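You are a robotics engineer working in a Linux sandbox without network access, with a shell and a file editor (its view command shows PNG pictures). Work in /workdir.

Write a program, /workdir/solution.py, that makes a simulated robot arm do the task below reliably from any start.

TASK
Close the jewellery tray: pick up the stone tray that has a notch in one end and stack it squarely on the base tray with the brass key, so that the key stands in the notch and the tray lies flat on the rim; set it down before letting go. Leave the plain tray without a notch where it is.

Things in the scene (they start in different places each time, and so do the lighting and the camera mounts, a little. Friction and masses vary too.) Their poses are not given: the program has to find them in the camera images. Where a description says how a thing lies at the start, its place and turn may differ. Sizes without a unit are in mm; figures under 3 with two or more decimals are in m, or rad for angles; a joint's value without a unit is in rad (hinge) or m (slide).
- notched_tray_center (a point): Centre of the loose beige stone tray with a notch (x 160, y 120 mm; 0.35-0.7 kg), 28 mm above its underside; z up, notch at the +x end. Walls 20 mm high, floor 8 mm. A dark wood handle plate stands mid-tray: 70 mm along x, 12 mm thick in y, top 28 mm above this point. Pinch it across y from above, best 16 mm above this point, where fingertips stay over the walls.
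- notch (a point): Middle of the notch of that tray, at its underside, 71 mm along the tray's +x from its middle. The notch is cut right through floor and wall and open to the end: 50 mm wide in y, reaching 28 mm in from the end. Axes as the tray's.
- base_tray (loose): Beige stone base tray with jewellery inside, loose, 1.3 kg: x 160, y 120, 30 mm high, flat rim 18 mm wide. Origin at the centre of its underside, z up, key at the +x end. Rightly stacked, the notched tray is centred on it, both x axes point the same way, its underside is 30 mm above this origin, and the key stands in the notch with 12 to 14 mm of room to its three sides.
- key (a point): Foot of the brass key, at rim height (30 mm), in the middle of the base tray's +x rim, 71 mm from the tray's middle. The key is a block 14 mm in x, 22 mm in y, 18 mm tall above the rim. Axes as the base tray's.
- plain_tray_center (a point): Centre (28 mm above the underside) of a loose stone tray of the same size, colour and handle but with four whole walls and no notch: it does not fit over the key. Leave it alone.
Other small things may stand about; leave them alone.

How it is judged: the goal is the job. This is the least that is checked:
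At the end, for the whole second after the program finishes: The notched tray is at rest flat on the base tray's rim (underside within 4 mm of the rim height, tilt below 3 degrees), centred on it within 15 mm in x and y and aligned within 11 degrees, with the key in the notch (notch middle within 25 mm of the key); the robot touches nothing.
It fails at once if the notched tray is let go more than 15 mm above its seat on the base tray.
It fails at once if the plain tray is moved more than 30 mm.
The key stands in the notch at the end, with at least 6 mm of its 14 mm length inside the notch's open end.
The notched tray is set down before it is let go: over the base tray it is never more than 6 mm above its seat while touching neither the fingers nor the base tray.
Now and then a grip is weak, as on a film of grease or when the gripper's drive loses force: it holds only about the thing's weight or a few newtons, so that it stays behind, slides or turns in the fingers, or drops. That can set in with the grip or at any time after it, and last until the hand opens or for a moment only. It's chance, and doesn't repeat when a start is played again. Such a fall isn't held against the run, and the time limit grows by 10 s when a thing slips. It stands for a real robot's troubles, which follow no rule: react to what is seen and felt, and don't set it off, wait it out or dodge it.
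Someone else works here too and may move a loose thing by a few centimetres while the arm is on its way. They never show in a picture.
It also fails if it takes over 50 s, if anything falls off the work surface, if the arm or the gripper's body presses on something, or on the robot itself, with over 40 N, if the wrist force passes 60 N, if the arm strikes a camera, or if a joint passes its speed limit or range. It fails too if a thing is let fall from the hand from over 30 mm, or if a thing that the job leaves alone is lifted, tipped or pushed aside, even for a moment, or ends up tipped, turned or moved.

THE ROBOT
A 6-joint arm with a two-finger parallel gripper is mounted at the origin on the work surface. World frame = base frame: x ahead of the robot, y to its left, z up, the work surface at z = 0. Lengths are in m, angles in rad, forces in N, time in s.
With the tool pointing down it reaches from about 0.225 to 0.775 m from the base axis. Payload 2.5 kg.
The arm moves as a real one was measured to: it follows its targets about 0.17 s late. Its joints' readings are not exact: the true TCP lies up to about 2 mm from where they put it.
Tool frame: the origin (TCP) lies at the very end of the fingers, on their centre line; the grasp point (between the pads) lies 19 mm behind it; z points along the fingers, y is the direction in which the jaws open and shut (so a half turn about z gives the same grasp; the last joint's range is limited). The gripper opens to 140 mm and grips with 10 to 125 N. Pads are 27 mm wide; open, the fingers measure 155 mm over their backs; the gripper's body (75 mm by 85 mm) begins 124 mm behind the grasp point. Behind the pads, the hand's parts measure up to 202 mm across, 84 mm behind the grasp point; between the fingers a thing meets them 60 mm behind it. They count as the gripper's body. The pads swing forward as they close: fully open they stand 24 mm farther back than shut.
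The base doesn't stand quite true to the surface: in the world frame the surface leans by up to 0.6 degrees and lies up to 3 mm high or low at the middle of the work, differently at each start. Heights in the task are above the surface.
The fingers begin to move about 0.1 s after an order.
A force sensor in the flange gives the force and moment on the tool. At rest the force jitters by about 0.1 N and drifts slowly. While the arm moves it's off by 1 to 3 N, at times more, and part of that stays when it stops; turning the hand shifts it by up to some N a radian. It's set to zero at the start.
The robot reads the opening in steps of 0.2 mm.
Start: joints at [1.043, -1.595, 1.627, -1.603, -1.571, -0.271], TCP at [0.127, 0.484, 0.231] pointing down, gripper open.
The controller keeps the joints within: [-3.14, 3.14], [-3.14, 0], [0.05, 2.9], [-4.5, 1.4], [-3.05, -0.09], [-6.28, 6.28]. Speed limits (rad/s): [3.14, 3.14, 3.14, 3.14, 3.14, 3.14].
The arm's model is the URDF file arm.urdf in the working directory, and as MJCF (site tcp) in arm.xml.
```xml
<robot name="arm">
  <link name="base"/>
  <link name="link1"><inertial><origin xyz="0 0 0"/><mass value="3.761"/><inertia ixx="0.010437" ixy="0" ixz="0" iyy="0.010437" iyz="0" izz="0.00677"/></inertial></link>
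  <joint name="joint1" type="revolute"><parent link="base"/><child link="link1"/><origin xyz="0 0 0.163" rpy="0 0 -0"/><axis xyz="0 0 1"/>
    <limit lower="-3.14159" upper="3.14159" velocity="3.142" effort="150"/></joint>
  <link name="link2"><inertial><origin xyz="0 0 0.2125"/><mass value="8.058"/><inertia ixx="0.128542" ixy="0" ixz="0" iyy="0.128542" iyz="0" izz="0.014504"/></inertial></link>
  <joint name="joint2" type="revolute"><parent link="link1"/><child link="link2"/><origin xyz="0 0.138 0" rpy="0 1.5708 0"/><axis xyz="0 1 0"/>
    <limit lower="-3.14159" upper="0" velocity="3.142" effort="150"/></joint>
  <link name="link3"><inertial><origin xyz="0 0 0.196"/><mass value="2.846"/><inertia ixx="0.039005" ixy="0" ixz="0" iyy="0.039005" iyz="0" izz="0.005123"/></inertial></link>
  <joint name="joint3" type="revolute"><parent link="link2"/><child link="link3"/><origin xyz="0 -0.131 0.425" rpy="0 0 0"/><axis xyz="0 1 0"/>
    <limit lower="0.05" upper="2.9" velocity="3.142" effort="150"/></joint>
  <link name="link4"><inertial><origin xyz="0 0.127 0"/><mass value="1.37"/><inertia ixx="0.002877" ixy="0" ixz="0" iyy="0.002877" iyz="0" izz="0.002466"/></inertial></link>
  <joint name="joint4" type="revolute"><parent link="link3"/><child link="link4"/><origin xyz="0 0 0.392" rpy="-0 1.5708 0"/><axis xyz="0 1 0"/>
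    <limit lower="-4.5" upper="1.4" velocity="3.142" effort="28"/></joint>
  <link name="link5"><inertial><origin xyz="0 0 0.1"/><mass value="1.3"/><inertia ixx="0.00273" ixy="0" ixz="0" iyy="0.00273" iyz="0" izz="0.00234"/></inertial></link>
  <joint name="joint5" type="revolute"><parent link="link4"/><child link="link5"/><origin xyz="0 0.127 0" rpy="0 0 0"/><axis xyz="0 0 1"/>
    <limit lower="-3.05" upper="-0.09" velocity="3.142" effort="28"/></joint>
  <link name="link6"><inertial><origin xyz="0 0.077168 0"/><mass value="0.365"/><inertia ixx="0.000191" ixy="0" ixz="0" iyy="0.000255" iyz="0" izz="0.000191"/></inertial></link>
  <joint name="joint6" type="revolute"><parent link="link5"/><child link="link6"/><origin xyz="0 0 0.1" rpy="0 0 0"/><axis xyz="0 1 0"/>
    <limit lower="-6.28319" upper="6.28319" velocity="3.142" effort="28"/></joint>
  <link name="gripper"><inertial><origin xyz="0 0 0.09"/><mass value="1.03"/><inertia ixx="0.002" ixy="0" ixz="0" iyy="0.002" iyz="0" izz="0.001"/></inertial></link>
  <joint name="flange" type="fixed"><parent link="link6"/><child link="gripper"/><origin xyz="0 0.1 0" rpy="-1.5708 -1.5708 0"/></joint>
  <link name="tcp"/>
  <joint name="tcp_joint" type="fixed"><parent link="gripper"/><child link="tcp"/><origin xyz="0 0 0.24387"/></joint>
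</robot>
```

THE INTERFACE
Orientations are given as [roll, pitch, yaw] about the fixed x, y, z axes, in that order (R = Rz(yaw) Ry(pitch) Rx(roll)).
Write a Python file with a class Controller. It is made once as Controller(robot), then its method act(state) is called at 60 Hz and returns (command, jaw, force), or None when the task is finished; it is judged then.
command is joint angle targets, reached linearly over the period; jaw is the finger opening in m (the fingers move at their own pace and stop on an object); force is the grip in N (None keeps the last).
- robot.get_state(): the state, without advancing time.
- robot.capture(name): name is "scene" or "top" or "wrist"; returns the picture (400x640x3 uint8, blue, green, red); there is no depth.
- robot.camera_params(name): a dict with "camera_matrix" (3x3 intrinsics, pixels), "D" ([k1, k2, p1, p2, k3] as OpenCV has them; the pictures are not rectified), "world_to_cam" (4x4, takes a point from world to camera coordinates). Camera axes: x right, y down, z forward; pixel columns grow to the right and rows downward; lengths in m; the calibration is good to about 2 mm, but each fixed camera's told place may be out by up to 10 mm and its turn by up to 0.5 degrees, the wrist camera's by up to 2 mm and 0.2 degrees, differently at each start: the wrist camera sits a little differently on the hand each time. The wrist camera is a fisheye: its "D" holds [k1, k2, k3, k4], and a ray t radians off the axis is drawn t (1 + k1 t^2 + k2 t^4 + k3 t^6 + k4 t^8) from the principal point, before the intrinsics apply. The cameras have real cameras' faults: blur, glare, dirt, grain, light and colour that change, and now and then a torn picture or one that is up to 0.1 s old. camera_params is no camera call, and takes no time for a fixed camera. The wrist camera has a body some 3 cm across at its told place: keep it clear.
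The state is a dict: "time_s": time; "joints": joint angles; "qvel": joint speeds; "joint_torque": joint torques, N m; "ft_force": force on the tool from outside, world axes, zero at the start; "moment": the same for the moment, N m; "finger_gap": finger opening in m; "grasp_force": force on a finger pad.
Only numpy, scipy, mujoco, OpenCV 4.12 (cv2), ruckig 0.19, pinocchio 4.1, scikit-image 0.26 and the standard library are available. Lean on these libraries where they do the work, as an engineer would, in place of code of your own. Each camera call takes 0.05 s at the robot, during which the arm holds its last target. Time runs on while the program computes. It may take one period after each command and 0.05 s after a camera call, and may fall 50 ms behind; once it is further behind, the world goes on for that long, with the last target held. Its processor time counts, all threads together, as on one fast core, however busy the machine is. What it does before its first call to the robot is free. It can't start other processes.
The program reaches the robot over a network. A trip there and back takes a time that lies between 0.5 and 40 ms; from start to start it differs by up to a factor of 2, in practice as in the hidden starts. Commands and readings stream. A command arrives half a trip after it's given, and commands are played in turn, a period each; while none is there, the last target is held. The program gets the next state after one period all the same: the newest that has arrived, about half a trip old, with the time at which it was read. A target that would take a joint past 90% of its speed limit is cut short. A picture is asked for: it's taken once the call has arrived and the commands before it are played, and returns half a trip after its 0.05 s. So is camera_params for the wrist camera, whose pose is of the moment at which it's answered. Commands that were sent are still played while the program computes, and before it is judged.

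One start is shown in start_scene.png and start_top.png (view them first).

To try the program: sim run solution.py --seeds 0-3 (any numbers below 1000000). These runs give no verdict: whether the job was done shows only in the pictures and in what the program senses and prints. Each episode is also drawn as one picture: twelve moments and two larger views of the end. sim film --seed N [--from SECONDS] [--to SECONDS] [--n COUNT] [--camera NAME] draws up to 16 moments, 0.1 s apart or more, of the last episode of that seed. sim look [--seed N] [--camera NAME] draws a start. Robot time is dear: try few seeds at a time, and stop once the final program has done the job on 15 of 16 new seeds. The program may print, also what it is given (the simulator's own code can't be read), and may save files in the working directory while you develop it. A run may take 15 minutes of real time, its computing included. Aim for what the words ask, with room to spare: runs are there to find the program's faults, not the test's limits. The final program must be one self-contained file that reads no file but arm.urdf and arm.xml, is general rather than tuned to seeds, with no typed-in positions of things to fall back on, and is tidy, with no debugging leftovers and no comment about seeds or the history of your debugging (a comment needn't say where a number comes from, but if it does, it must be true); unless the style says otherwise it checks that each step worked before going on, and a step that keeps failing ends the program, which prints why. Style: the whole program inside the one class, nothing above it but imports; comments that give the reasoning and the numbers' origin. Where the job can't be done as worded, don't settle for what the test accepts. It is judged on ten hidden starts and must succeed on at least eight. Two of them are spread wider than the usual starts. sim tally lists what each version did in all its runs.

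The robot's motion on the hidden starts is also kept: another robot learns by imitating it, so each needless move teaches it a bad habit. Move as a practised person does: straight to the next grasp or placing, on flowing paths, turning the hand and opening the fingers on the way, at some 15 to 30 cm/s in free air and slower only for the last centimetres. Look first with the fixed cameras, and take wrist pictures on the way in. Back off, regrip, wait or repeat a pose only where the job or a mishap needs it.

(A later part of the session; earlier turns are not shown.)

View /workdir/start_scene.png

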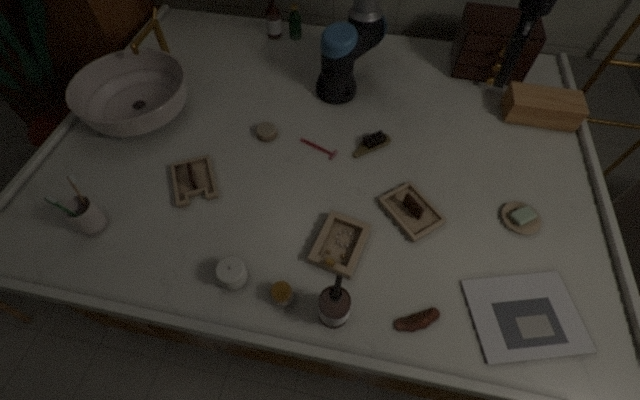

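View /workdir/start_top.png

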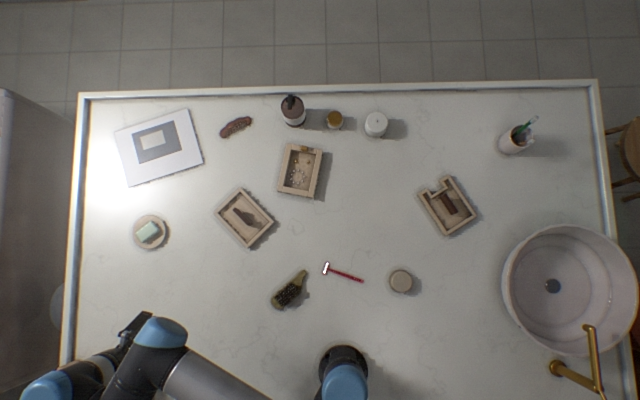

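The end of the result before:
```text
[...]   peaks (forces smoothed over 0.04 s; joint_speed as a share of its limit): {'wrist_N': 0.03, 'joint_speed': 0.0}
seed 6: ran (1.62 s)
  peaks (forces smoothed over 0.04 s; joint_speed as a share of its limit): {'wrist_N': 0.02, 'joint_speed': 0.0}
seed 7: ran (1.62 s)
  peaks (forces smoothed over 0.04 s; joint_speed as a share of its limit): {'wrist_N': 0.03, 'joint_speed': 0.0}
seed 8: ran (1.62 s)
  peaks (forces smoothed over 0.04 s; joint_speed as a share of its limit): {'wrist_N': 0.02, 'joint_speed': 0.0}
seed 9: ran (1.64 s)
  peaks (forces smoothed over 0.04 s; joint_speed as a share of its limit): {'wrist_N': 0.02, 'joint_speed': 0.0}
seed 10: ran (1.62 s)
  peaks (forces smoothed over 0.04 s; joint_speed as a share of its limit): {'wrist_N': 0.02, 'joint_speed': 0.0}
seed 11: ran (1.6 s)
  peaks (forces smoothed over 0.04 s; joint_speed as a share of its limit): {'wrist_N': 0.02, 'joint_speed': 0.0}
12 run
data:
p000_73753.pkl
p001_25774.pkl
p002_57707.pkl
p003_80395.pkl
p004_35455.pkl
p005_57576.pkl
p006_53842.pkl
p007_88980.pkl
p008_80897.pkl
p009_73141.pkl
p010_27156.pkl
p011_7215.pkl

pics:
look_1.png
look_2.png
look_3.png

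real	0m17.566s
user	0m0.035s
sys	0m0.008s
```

```bash
cd /workdir; cat > dev/common.py <<'E'
import numpy as np, cv2, pickle, glob
def load(): return [pickle.load(open(f,'rb')) for f in sorted(glob.glob('/workdir/data/p*.pkl'))]
def proj(P,cam,fish=False):
    T=cam['world_to_cam']; X=P@T[:3,:3].T+T[:3,3]; K=cam['camera_matrix']; D=cam['D']
    x=X[...,0]/X[...,2]; y=X[...,1]/X[...,2]; r2=x*x+y*y
    if len(D)==4:
        r=np.sqrt(r2)+1e-12; t=np.arctan(r); s=t*(1+D[0]*t*t)/r; u,v=x*s,y*s
    else:
        s=1+r2*(D[0]+r2*(D[1]+r2*D[4])); u=x*s+2*D[2]*x*y+D[3]*(r2+2*x*x); v=y*s+D[2]*(r2+2*y*y)+2*D[3]*x*y
    return np.stack([K[0,0]*u+K[0,2],K[1,1]*v+K[1,2]],-1)
def ortho(img,cam,z,x0,x1,y0,y1,res):
    X,Y=np.meshgrid(np.arange(x0,x1,res),np.arange(y1,y0,-res))
    m=proj(np.stack([X,Y,np.full_like(X,z)],-1),cam).astype(np.float32)
    return cv2.remap(img,m,None,cv2.INTER_CUBIC)
E
cat > dev/v1.py <<'E'
from common import *
D=load()
for n in('top','scene'):
    ims=[]
    for d in D:
        o=ortho(d[n][0],d[n+'_p'],0.028,0.1,0.9,-0.7,0.6,0.002); o=np.clip(o*(170/np.median(o)),0,255).astype(np.uint8); ims.append(o)
    cv2.imwrite(f'/workdir/pics/o_{n}.png',np.vstack([np.hstack(ims[i:i+4]) for i in(0,4,8)]))
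for d in D:
    print([np.round(np.linalg.inv(d[n+'_p']['world_to_cam'])[:3,3],4) for n in('top','scene','wrist')])
E
cd dev; python3 v1.py
```

View /workdir/pics/o_top.png

View /workdir/pics/o_scene.png

```text
[array([0.3212, 0.0444, 1.2751]), array([1.0844, 0.1246, 0.8378]), array([0.1686, 0.5469, 0.4554])]
[array([0.3254, 0.0385, 1.279 ]), array([1.0829, 0.1368, 0.8716]), array([0.1686, 0.5469, 0.4554])]
[array([0.3333, 0.0246, 1.2582]), array([1.0731, 0.1395, 0.8879]), array([0.1686, 0.5469, 0.4554])]
[array([0.3233, 0.0498, 1.2824]), array([1.0894, 0.1478, 0.8677]), array([0.1686, 0.5469, 0.4554])]
[array([0.32  , 0.0323, 1.2793]), array([1.0938, 0.1647, 0.8707]), array([0.1686, 0.5469, 0.4554])]
[array([0.3229, 0.0434, 1.2632]), array([1.0813, 0.1273, 0.8688]), array([0.1686, 0.5469, 0.4554])]
[array([0.3571, 0.027 , 1.2728]), array([1.0818, 0.1405, 0.8754]), array([0.1686, 0.5469, 0.4554])]
[array([0.3005, 0.0219, 1.2587]), array([1.0622, 0.1237, 0.8478]), array([0.1686, 0.5469, 0.4554])]
[array([0.349, 0.05 , 1.273]), array([1.1115, 0.1467, 0.8404]), array([0.1686, 0.5469, 0.4554])]
[array([0.3342, 0.0485, 1.2807]), array([1.0838, 0.1567, 0.8507]), array([0.1686, 0.5469, 0.4554])]
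[array([0.3125, 0.0384, 1.2821]), array([1.0636, 0.1648, 0.8657]), array([0.1686, 0.5469, 0.4554])]
[array([0.3585, 0.0254, 1.2872]), array([1.0819, 0.1497, 0.866 ]), array([0.1686, 0.5469, 0.4554])]
```

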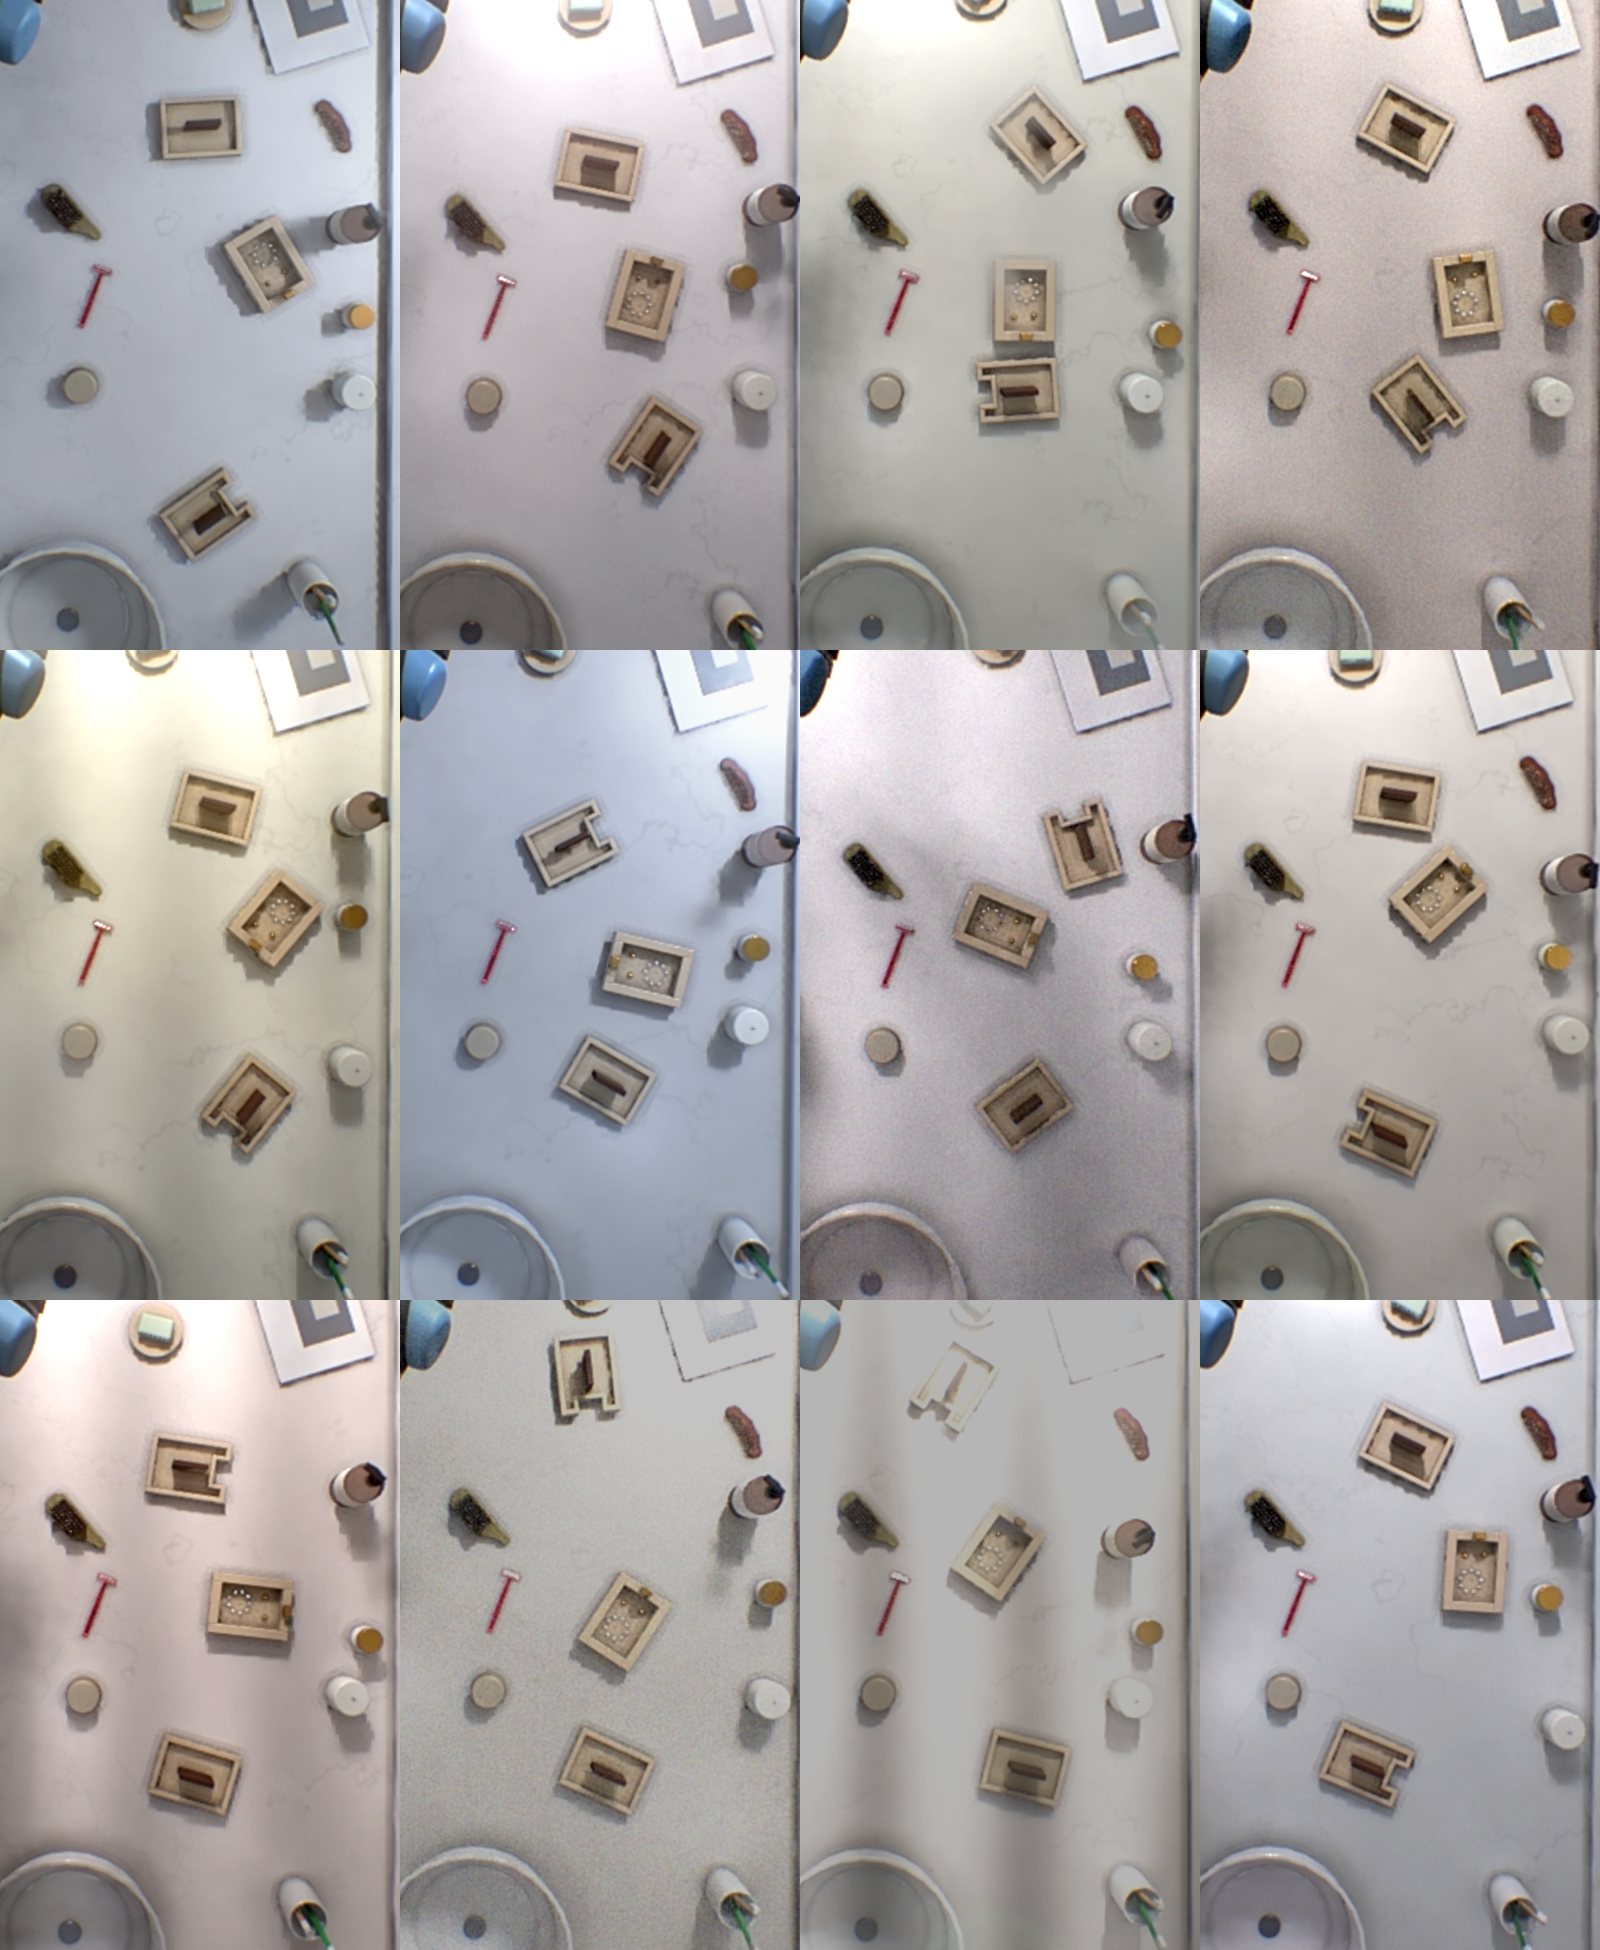

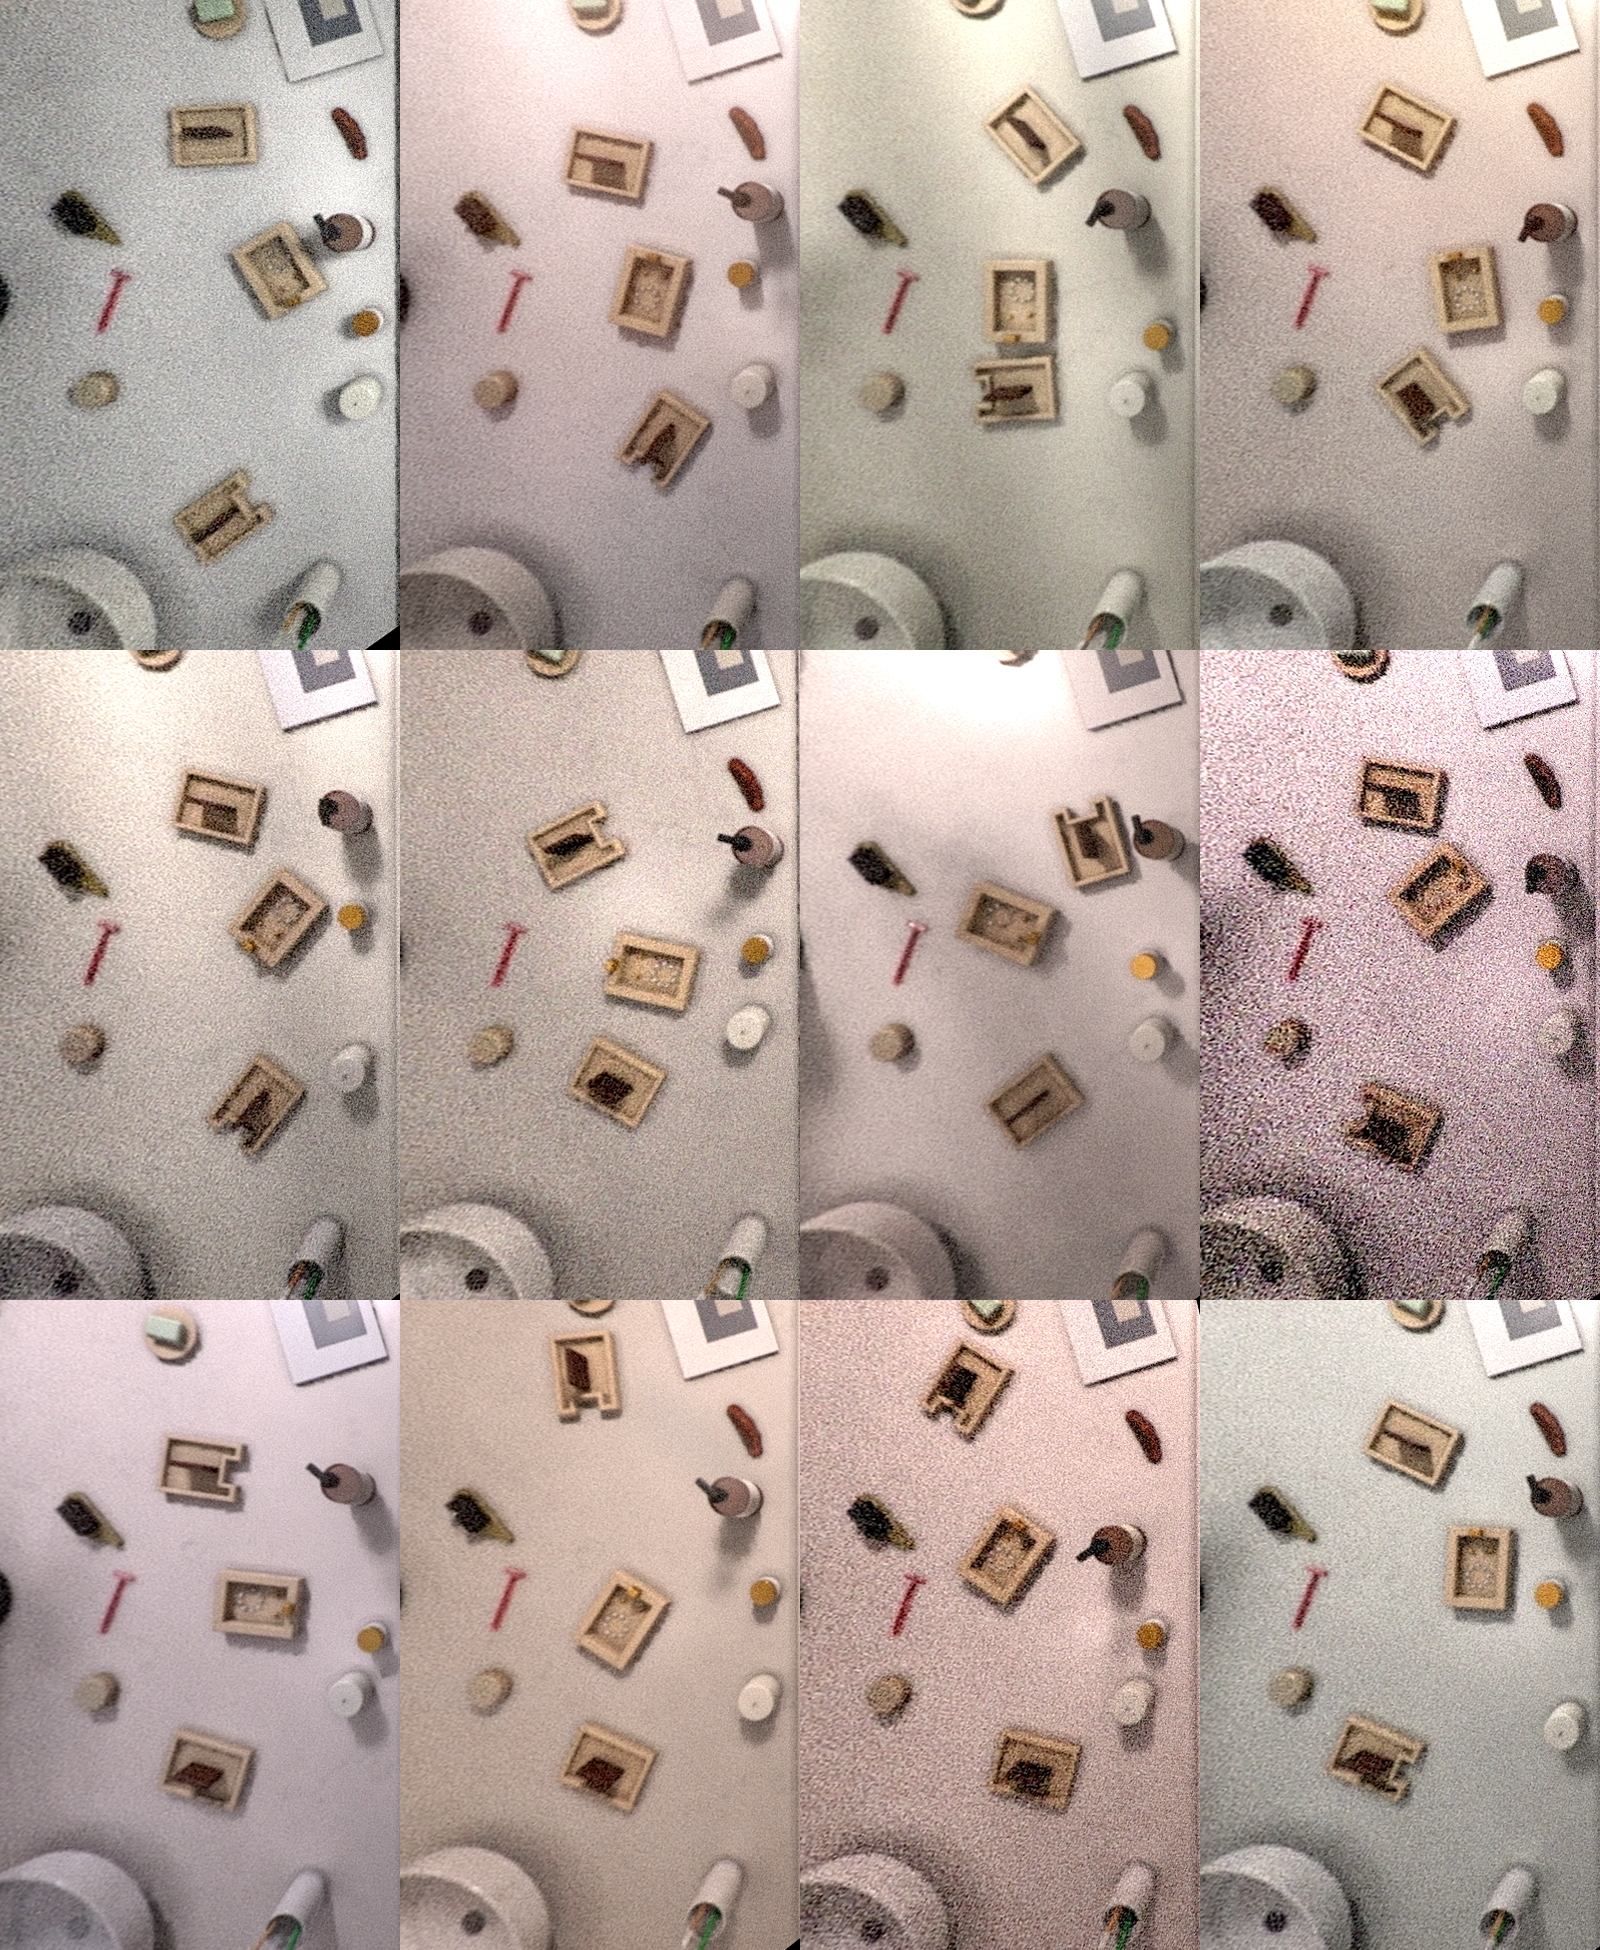

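```bash
cd /workdir; cat > dev/hover.py <<'E'
import numpy as np, pickle, mujoco, time
from scipy.spatial.transform import Rotation as Rot
class Controller:
    def __init__(s, robot):
        s.r=robot; s.m=mujoco.MjModel.from_xml_path('arm.xml'); s.d=mujoco.MjData(s.m)
        s.st=robot.get_state(); s.q=s.st['joints'].copy(); s.log=[]; s.pics=[]; s.g=s.run(); s.jaw=0.14
        T=s.fk(s.q); print(T); print(np.linalg.inv(robot.camera_params('wrist')['world_to_cam']@T))
    def fk(s,q):
        s.d.qpos[:]=q; mujoco.mj_kinematics(s.m,s.d); mujoco.mj_comPos(s.m,s.d); T=np.eye(4); T[:3,:3]=s.d.site_xmat[0].reshape(3,3); T[:3,3]=s.d.site_xpos[0]; return T
    def ik(s,p):
        R=Rot.from_euler('xyz',[np.pi,0,p[3]]).as_matrix()
        for _ in range(3):
            T=s.fk(s.q); J=np.zeros((6,6)); mujoco.mj_jacSite(s.m,s.d,J[:3],J[3:],0)
            s.q=s.q+np.linalg.solve(J,np.r_[p[:3]-T[:3,3],Rot.from_matrix(R@T[:3,:3].T).as_rotvec()])
    def pic(s,par=False):
        a=s.r.get_state(); im=s.r.capture('wrist'); b=s.r.get_state()
        s.pics.append(dict(im=im,a=a,b=b,n=len(s.log),cam=s.r.camera_params('wrist') if par else None))
    def move(s,p,T,every=0):
        p0=s.p; p=np.array(p); n=int(T*60)
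        for i in range(1,n+1):
            u=i/n; s.p=p0+(p-p0)*u**3*(10-15*u+6*u*u); s.ik(s.p); yield
            if every and i%every==0: s.pic()
    def run(s):
        T=s.fk(s.q); s.p=np.r_[T[:3,3],np.arctan2(T[1,0],T[0,0])]; y0=s.p[3]; print(s.p)
        s.jaw=0.05
        for p,T,e in (([.6,.07,.2,y0],2.8,0),([.636,.074,.09,y0],1.2,0),([.51,-.426,.15,y0],3,15),([.51,-.426,.09,y0-1.5],1.5,15),([.51,-.426,.09,y0-1.5],.3,0)):
            yield from s.move(p,T,e); yield from s.move(p,.4); s.pic(True)
            if p[3]!=y0: s.jaw=0.012
        pickle.dump((s.log,s.pics),open('data/hover.pkl','wb'))
    def act(s,st):
        s.st=st
        try: next(s.g)
        except StopIteration: return None
        s.log.append((st,s.q.copy()))
        return s.q,s.jaw,40
E
sim run dev/hover.py --seeds 1; cd dev; cat > v2.py <<'E'
from common import *
log,pics=pickle.load(open('../data/hover.pkl','rb'))
P=[p for p in pics if p['cam']]
cv2.imwrite('../pics/h.png',np.vstack([np.hstack([cv2.resize(p['im'],None,fx=1.5,fy=1.5,interpolation=cv2.INTER_CUBIC) for p in r]) for r in ((P[0],P[1]),(P[2],P[3]),(P[4],pics[6]))]))
for p in pics: print(p['n'],log[p['n']-1][0]['time_s'],p['a']['time_s'],p['b']['time_s'],[l[0]['time_s'] for l in log[p['n']:p['n']+4]])
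E
python3 v2.py
```

View /workdir/pics/h.png

```text
seed 1: ran (13.63 s)
  peaks (forces smoothed over 0.04 s; joint_speed as a share of its limit): {'wrist_N': 1.91, 'joint_speed': 0.52}
  printed:
    [[ 2.53991294e-01  9.67206505e-01  4.87467350e-06  1.26990249e-01]
     [ 9.67206505e-01 -2.53991294e-01 -5.95664444e-06  4.83617328e-01]
     [-4.52318062e-06  6.22775174e-06 -1.00000000e+00  2.31188144e-01]
     [ 0.00000000e+00  0.00000000e+00  0.00000000e+00  1.00000000e+00]]
    [[-5.72848718e-04 -9.76791945e-01 -2.14189561e-01  7.18076331e-02]
     [ 9.99999623e-01 -4.19857093e-04 -7.59773143e-04  2.41145888e-02]
     [ 6.52211280e-04 -2.14189915e-01  9.76791818e-01 -2.24178279e-01]
     [ 0.00000000e+00  0.00000000e+00  0.00000000e+00  1.00000000e+00]]
    [0.12699025 0.48361733 0.23118814 1.31399167]
seed 1 drawn, picture: /workdir/pics/film_13_1.png
1 run
192 3.1917 3.2083 3.275 [3.2083, 3.3, 3.3167, 3.3333]
288 4.8667 4.8833 4.9417 [4.8833, 4.975, 4.9917, 5.0083]
303 5.1917 5.2083 5.275 [5.2083, 5.2917, 5.3083, 5.325]
318 5.5083 5.525 5.5833 [5.525, 5.6, 5.6167, 5.6333]
333 5.8167 5.8333 5.9 [5.8333, 5.9167, 5.9333, 5.95]
348 6.1333 6.15 6.2167 [6.15, 6.2333, 6.25, 6.2667]
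363 6.45 6.4667 6.525 [6.4667, 6.5417, 6.5583, 6.575]
378 6.7583 6.775 6.8417 [6.775, 6.8583, 6.875, 6.8917]
393 7.075 7.0917 7.1583 [7.0917, 7.175, 7.1917, 7.2083]
408 7.3917 7.4083 7.4667 [7.4083, 7.4833, 7.5, 7.5167]
423 7.7 7.7167 7.7833 [7.7167, 7.8, 7.8167, 7.8333]
438 8.0167 8.0333 8.1 [8.0333, 8.1167, 8.1333, 8.15]
453 8.3333 8.35 8.4167 [8.35, 8.4333, 8.45, 8.4667]
468 8.65 8.6667 8.725 [8.6667, 8.7417, 8.7583, 8.775]
492 9.1083 9.125 9.1917 [9.125, 9.2167, 9.2333, 9.25]
507 9.4333 9.45 9.5083 [9.45, 9.525, 9.5417, 9.5583]
522 9.7417 9.7583 9.825 [9.7583, 9.8417, 9.8583, 9.875]
537 10.0583 10.075 10.1417 [10.075, 10.1583, 10.175, 10.1917]
552 10.375 10.3917 10.45 [10.3917, 10.4667, 10.4833, 10.5]
567 10.6833 10.7 10.7667 [10.7, 10.7833, 10.8, 10.8167]
582 11.0 11.0167 11.0833 [11.0167, 11.1, 11.1167, 11.1333]
606 11.4667 11.4833 11.5417 [11.4833, 11.575, 11.5917, 11.6083]
648 12.2417 12.2583 12.325 []
```

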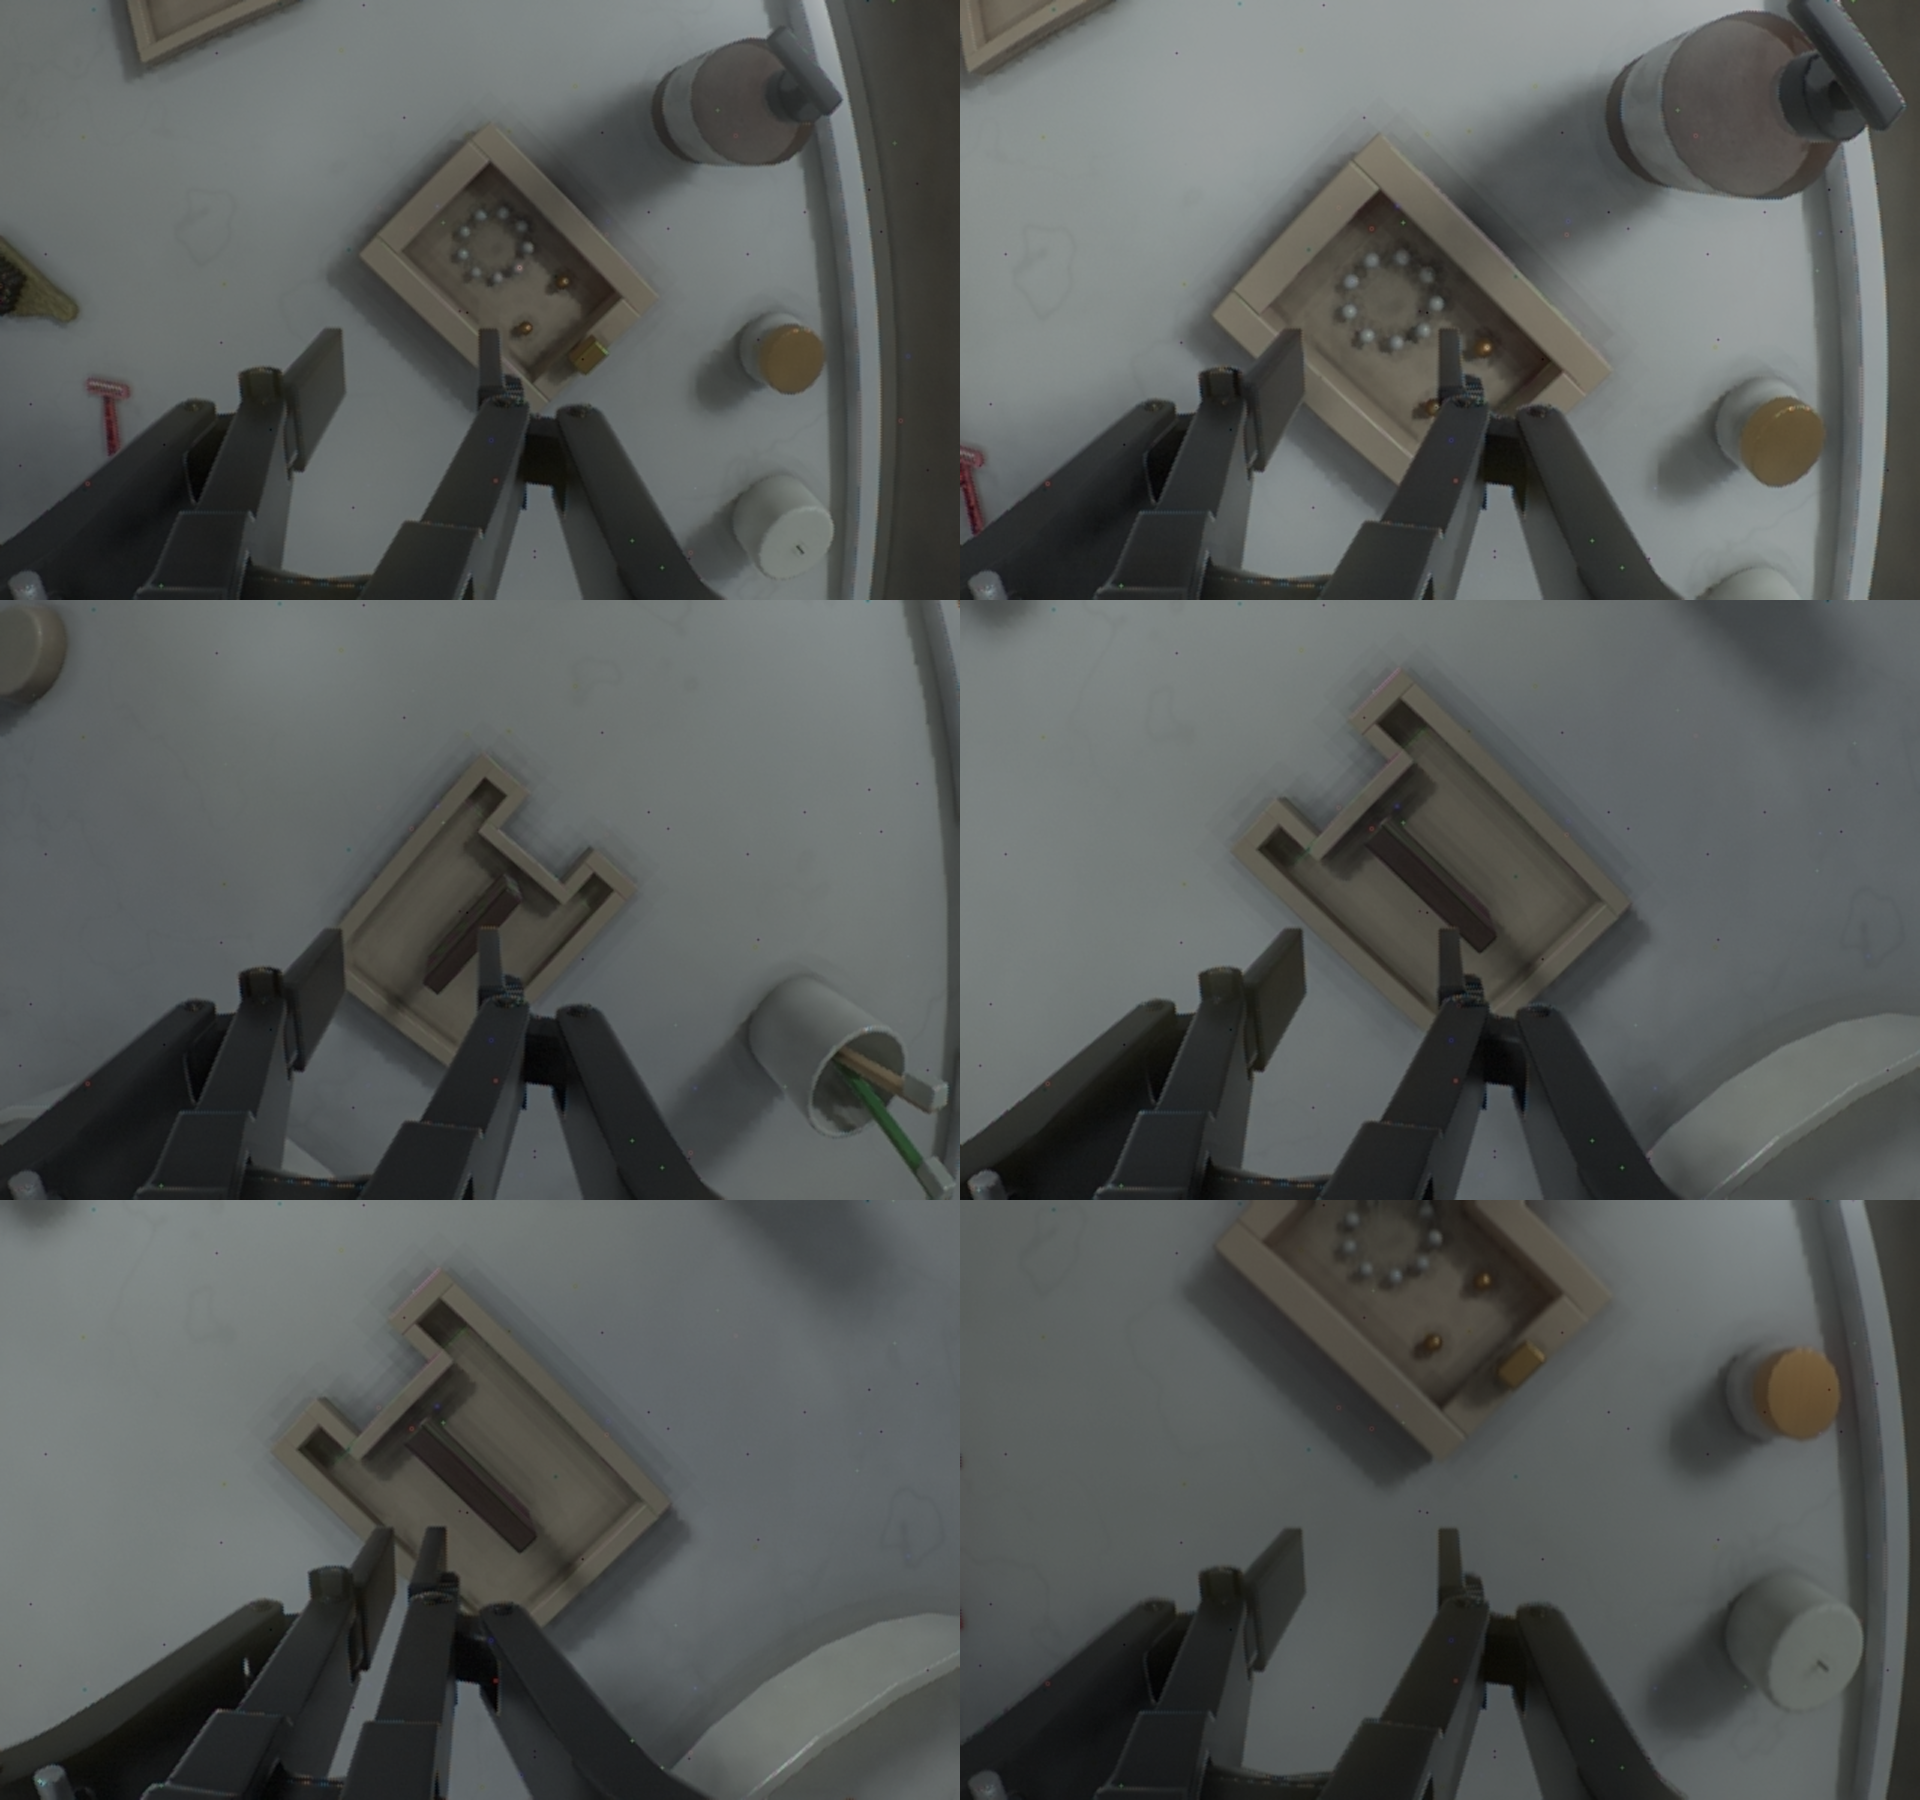

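```bash
cd /workdir/dev; cat > v3.py <<'E'
from common import *
import mujoco
log,pics=pickle.load(open('../data/hover.pkl','rb'))
P=[p for p in pics if p['cam']]
def o2(p,c,yaw,z,res=0.00025):
    X,Y=np.meshgrid(np.arange(-.11,.11,res),np.arange(.09,-.09,-res)); cs,sn=np.cos(yaw),np.sin(yaw)
    W=np.stack([c[0]+cs*X-sn*Y,c[1]+sn*X+cs*Y,np.full_like(X,z)],-1)
    o=cv2.remap(p['im'],proj(W,p['cam'],True).astype(np.float32),None,cv2.INTER_CUBIC)
    o=cv2.convertScaleAbs(o,alpha=1.8)
    for i in range(-10,11):
        x=int(440+i*40); cv2.line(o,(x,0),(x,12 if i%2 else 25),(0,0,255)); y=360+i*40; cv2.line(o,(0,y),(12 if i%2 else 25,y),(0,0,255))
    cv2.rectangle(o,(120,120),(760,600),(0,255,0))
    return o
cv2.imwrite('../pics/h.png',np.vstack([np.hstack([o2(P[2],(.53,-.43),.61,.02),o2(P[3],(.53,-.43),.61,.02)]),np.hstack([o2(P[0],(.65,.07),-1.03,.03),o2(P[1],(.65,.07),-1.03,.03)])]))
t=np.array([l[0]['time_s'] for l in log]); q=np.array([l[0]['joints'] for l in log]); c=np.array([l[1] for l in log]); v=np.array([l[0]['qvel'] for l in log])
for i in list(range(0,60,6))+list(range(340,400)): print(i,t[i],np.round([c[i,0],q[i,0],v[i,0]],4),np.round(log[i][0]['ft_force'],2),log[i][0]['finger_gap'])
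E
python3 v3.py
```

View /workdir/pics/h.png

```text
0 0.0083 [ 1.0427e+00  1.0427e+00 -3.0000e-04] [ 0.18  0.02 -0.19] 0.14004
6 0.1083 [ 1.0418e+00  1.0427e+00 -4.0000e-04] [ 0.28 -0.13  0.1 ] 0.14004
12 0.2083 [ 1.0374  1.0423 -0.0086] [-0.25  0.19 -0.62] 0.1197
18 0.3083 [ 1.0271  1.0401 -0.0381] [-0.17  1.46  0.  ] 0.09468
24 0.4083 [ 1.009   1.0339 -0.0893] [-0.62  1.14  0.52] 0.06966
30 0.5083 [ 0.9817  1.0216 -0.16  ] [-0.63  1.53  1.14] 0.05022
36 0.6083 [ 0.9442  1.0014 -0.2462] [ 0.26  1.4  -0.59] 0.05004
42 0.7083 [ 0.896   0.9721 -0.3425] [-1.02  1.02 -1.68] 0.05004
48 0.8083 [ 0.8368  0.9326 -0.4477] [-0.53  0.83  0.43] 0.05004
54 0.9083 [ 0.7673  0.8825 -0.5547] [-0.43  2.39 -0.74] 0.05004
340 6.0167 [-0.2255 -0.1771 -0.1905] [ 0.84  2.46 -0.78] 0.05004
341 6.0333 [-0.2317 -0.1804 -0.2085] [0.62 0.52 1.35] 0.05004
342 6.05 [-0.2381 -0.1841 -0.2275] [1.33 0.85 0.79] 0.05004
343 6.0667 [-0.2446 -0.188  -0.2437] [1.4  0.99 0.86] 0.05004
344 6.0833 [-0.2513 -0.1922 -0.2609] [1.62 0.84 0.71] 0.05004
345 6.1 [-0.2581 -0.1967 -0.2777] [-0.22  2.11 -0.55] 0.05004
346 6.1167 [-0.265  -0.2014 -0.2923] [ 0.43  1.87 -0.12] 0.05004
347 6.1333 [-0.2721 -0.2064 -0.3067] [ 1.02  2.19 -0.64] 0.05004
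348 6.15 [-0.2793 -0.2116 -0.32  ] [ 0.71  1.87 -0.05] 0.05004
349 6.2333 [-0.2866 -0.2397 -0.312 ] [-0.32  0.64  0.24] 0.05004
350 6.25 [-0.294  -0.2446 -0.2788] [-0.22  0.19  0.98] 0.05004
351 6.2667 [-0.3015 -0.249  -0.2493] [-0.53 -0.5   0.66] 0.05004
352 6.2833 [-0.3092 -0.253  -0.2379] [-0.05  0.77 -0.66] 0.05004
353 6.3 [-0.317  -0.2571 -0.2432] [ 0.72  1.3  -0.79] 0.05004
354 6.3167 [-0.3249 -0.2613 -0.2584] [-0.12  1.93 -0.74] 0.05004
355 6.3333 [-0.3328 -0.2657 -0.2795] [-0.05  1.75 -1.13] 0.05004
356 6.35 [-0.3409 -0.2706 -0.3002] [-0.47  1.27 -1.12] 0.05004
357 6.3667 [-0.3491 -0.2757 -0.3231] [ 0.18  1.64 -1.54] 0.05004
358 6.3833 [-0.3573 -0.2813 -0.3434] [-0.28  2.01 -0.11] 0.05004
359 6.4 [-0.3657 -0.2871 -0.3616] [0.39 3.07 0.61] 0.05004
360 6.4167 [-0.3741 -0.2934 -0.38  ] [0.76 2.33 0.29] 0.05004
361 6.4333 [-0.3826 -0.2998 -0.3977] [1.59 2.72 0.18] 0.05004
362 6.45 [-0.3911 -0.3066 -0.4123] [ 1.33  1.12 -0.87] 0.05004
363 6.4667 [-0.3997 -0.3136 -0.4274] [ 0.74  0.98 -1.21] 0.05004
364 6.5417 [-0.4084 -0.3465 -0.4173] [-0.17  0.32 -0.11] 0.05004
365 6.5583 [-0.4171 -0.3532 -0.378 ] [-0.14 -0.26  0.3 ] 0.05004
366 6.575 [-0.4259 -0.3592 -0.338 ] [-1.03 -0.45  0.81] 0.05004
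367 6.5917 [-0.4347 -0.3647 -0.3222] [ 0.07 -0.14 -0.2 ] 0.05004
368 6.6083 [-0.4435 -0.3702 -0.3233] [-0.1   1.16 -1.18] 0.05004
369 6.625 [-0.4524 -0.3756 -0.336 ] [1.26 1.46 0.07] 0.05004
370 6.6417 [-0.4612 -0.3813 -0.3546] [0.16 1.56 0.02] 0.05004
371 6.6583 [-0.4701 -0.3874 -0.3746] [-0.48  0.84 -0.51] 0.05004
372 6.675 [-0.479  -0.3938 -0.3949] [-0.37  0.59 -0.25] 0.05004
373 6.6917 [-0.4879 -0.4006 -0.4144] [-0.62  0.31  1.42] 0.05004
374 6.7083 [-0.4968 -0.4077 -0.4331] [-1.45 -0.43  1.64] 0.05004
375 6.725 [-0.5057 -0.415  -0.4481] [ 0.42 -0.29  0.71] 0.05004
376 6.7417 [-0.5146 -0.4226 -0.4626] [ 0.43 -0.25  1.27] 0.05004
377 6.7583 [-0.5235 -0.4304 -0.473 ] [0.82 0.58 0.88] 0.05004
378 6.775 [-0.5323 -0.4383 -0.4844] [-0.42  2.08 -0.89] 0.05004
379 6.8583 [-0.5411 -0.4788 -0.4369] [ 0.9  -0.18 -0.01] 0.05004
380 6.875 [-0.5498 -0.4857 -0.3871] [ 0.61 -2.12  0.45] 0.05004
381 6.8917 [-0.5586 -0.4918 -0.3439] [-0.16 -2.41 -0.36] 0.05004
382 6.9083 [-0.5672 -0.4974 -0.3238] [-0.85  0.02 -0.73] 0.05004
383 6.925 [-0.5758 -0.5028 -0.3245] [-0.29  1.86 -0.28] 0.05004
384 6.9417 [-0.5844 -0.5083 -0.3358] [-0.04  2.5   0.6 ] 0.05004
385 6.9583 [-0.5929 -0.5141 -0.3544] [-0.76  2.62  0.22] 0.05004
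386 6.975 [-0.6013 -0.5201 -0.3747] [-0.53  2.64  0.27] 0.05004
387 6.9917 [-0.6097 -0.5265 -0.3935] [ 0.79  1.47 -0.41] 0.05004
388 7.0083 [-0.6179 -0.5332 -0.4113] [-0.78  1.17 -0.6 ] 0.05004
389 7.025 [-0.6261 -0.5402 -0.4266] [0.06 1.45 0.18] 0.05004
390 7.0417 [-0.6342 -0.5474 -0.4406] [ 1.38  2.06 -0.71] 0.05004
391 7.0583 [-0.6422 -0.5549 -0.4511] [ 0.53  0.62 -0.55] 0.05004
392 7.075 [-0.6501 -0.5625 -0.4602] [0.01 1.86 0.98] 0.05004
393 7.0917 [-0.658  -0.5702 -0.4671] [0.13 1.85 0.01] 0.05004
394 7.175 [-0.6657 -0.6086 -0.4086] [-1.38 -0.91 -0.05] 0.05004
395 7.1917 [-0.6733 -0.615  -0.3634] [-0.57 -1.47 -0.08] 0.05004
396 7.2083 [-0.6808 -0.6207 -0.3206] [-1.31 -1.53 -0.38] 0.05004
397 7.225 [-0.6882 -0.6259 -0.2999] [-0.01 -0.96 -1.44] 0.05004
398 7.2417 [-0.6954 -0.6309 -0.2975] [-0.28  0.3  -1.33] 0.05004
399 7.2583 [-0.7026 -0.6359 -0.3052] [ 0.44  0.54 -0.52] 0.05004
```

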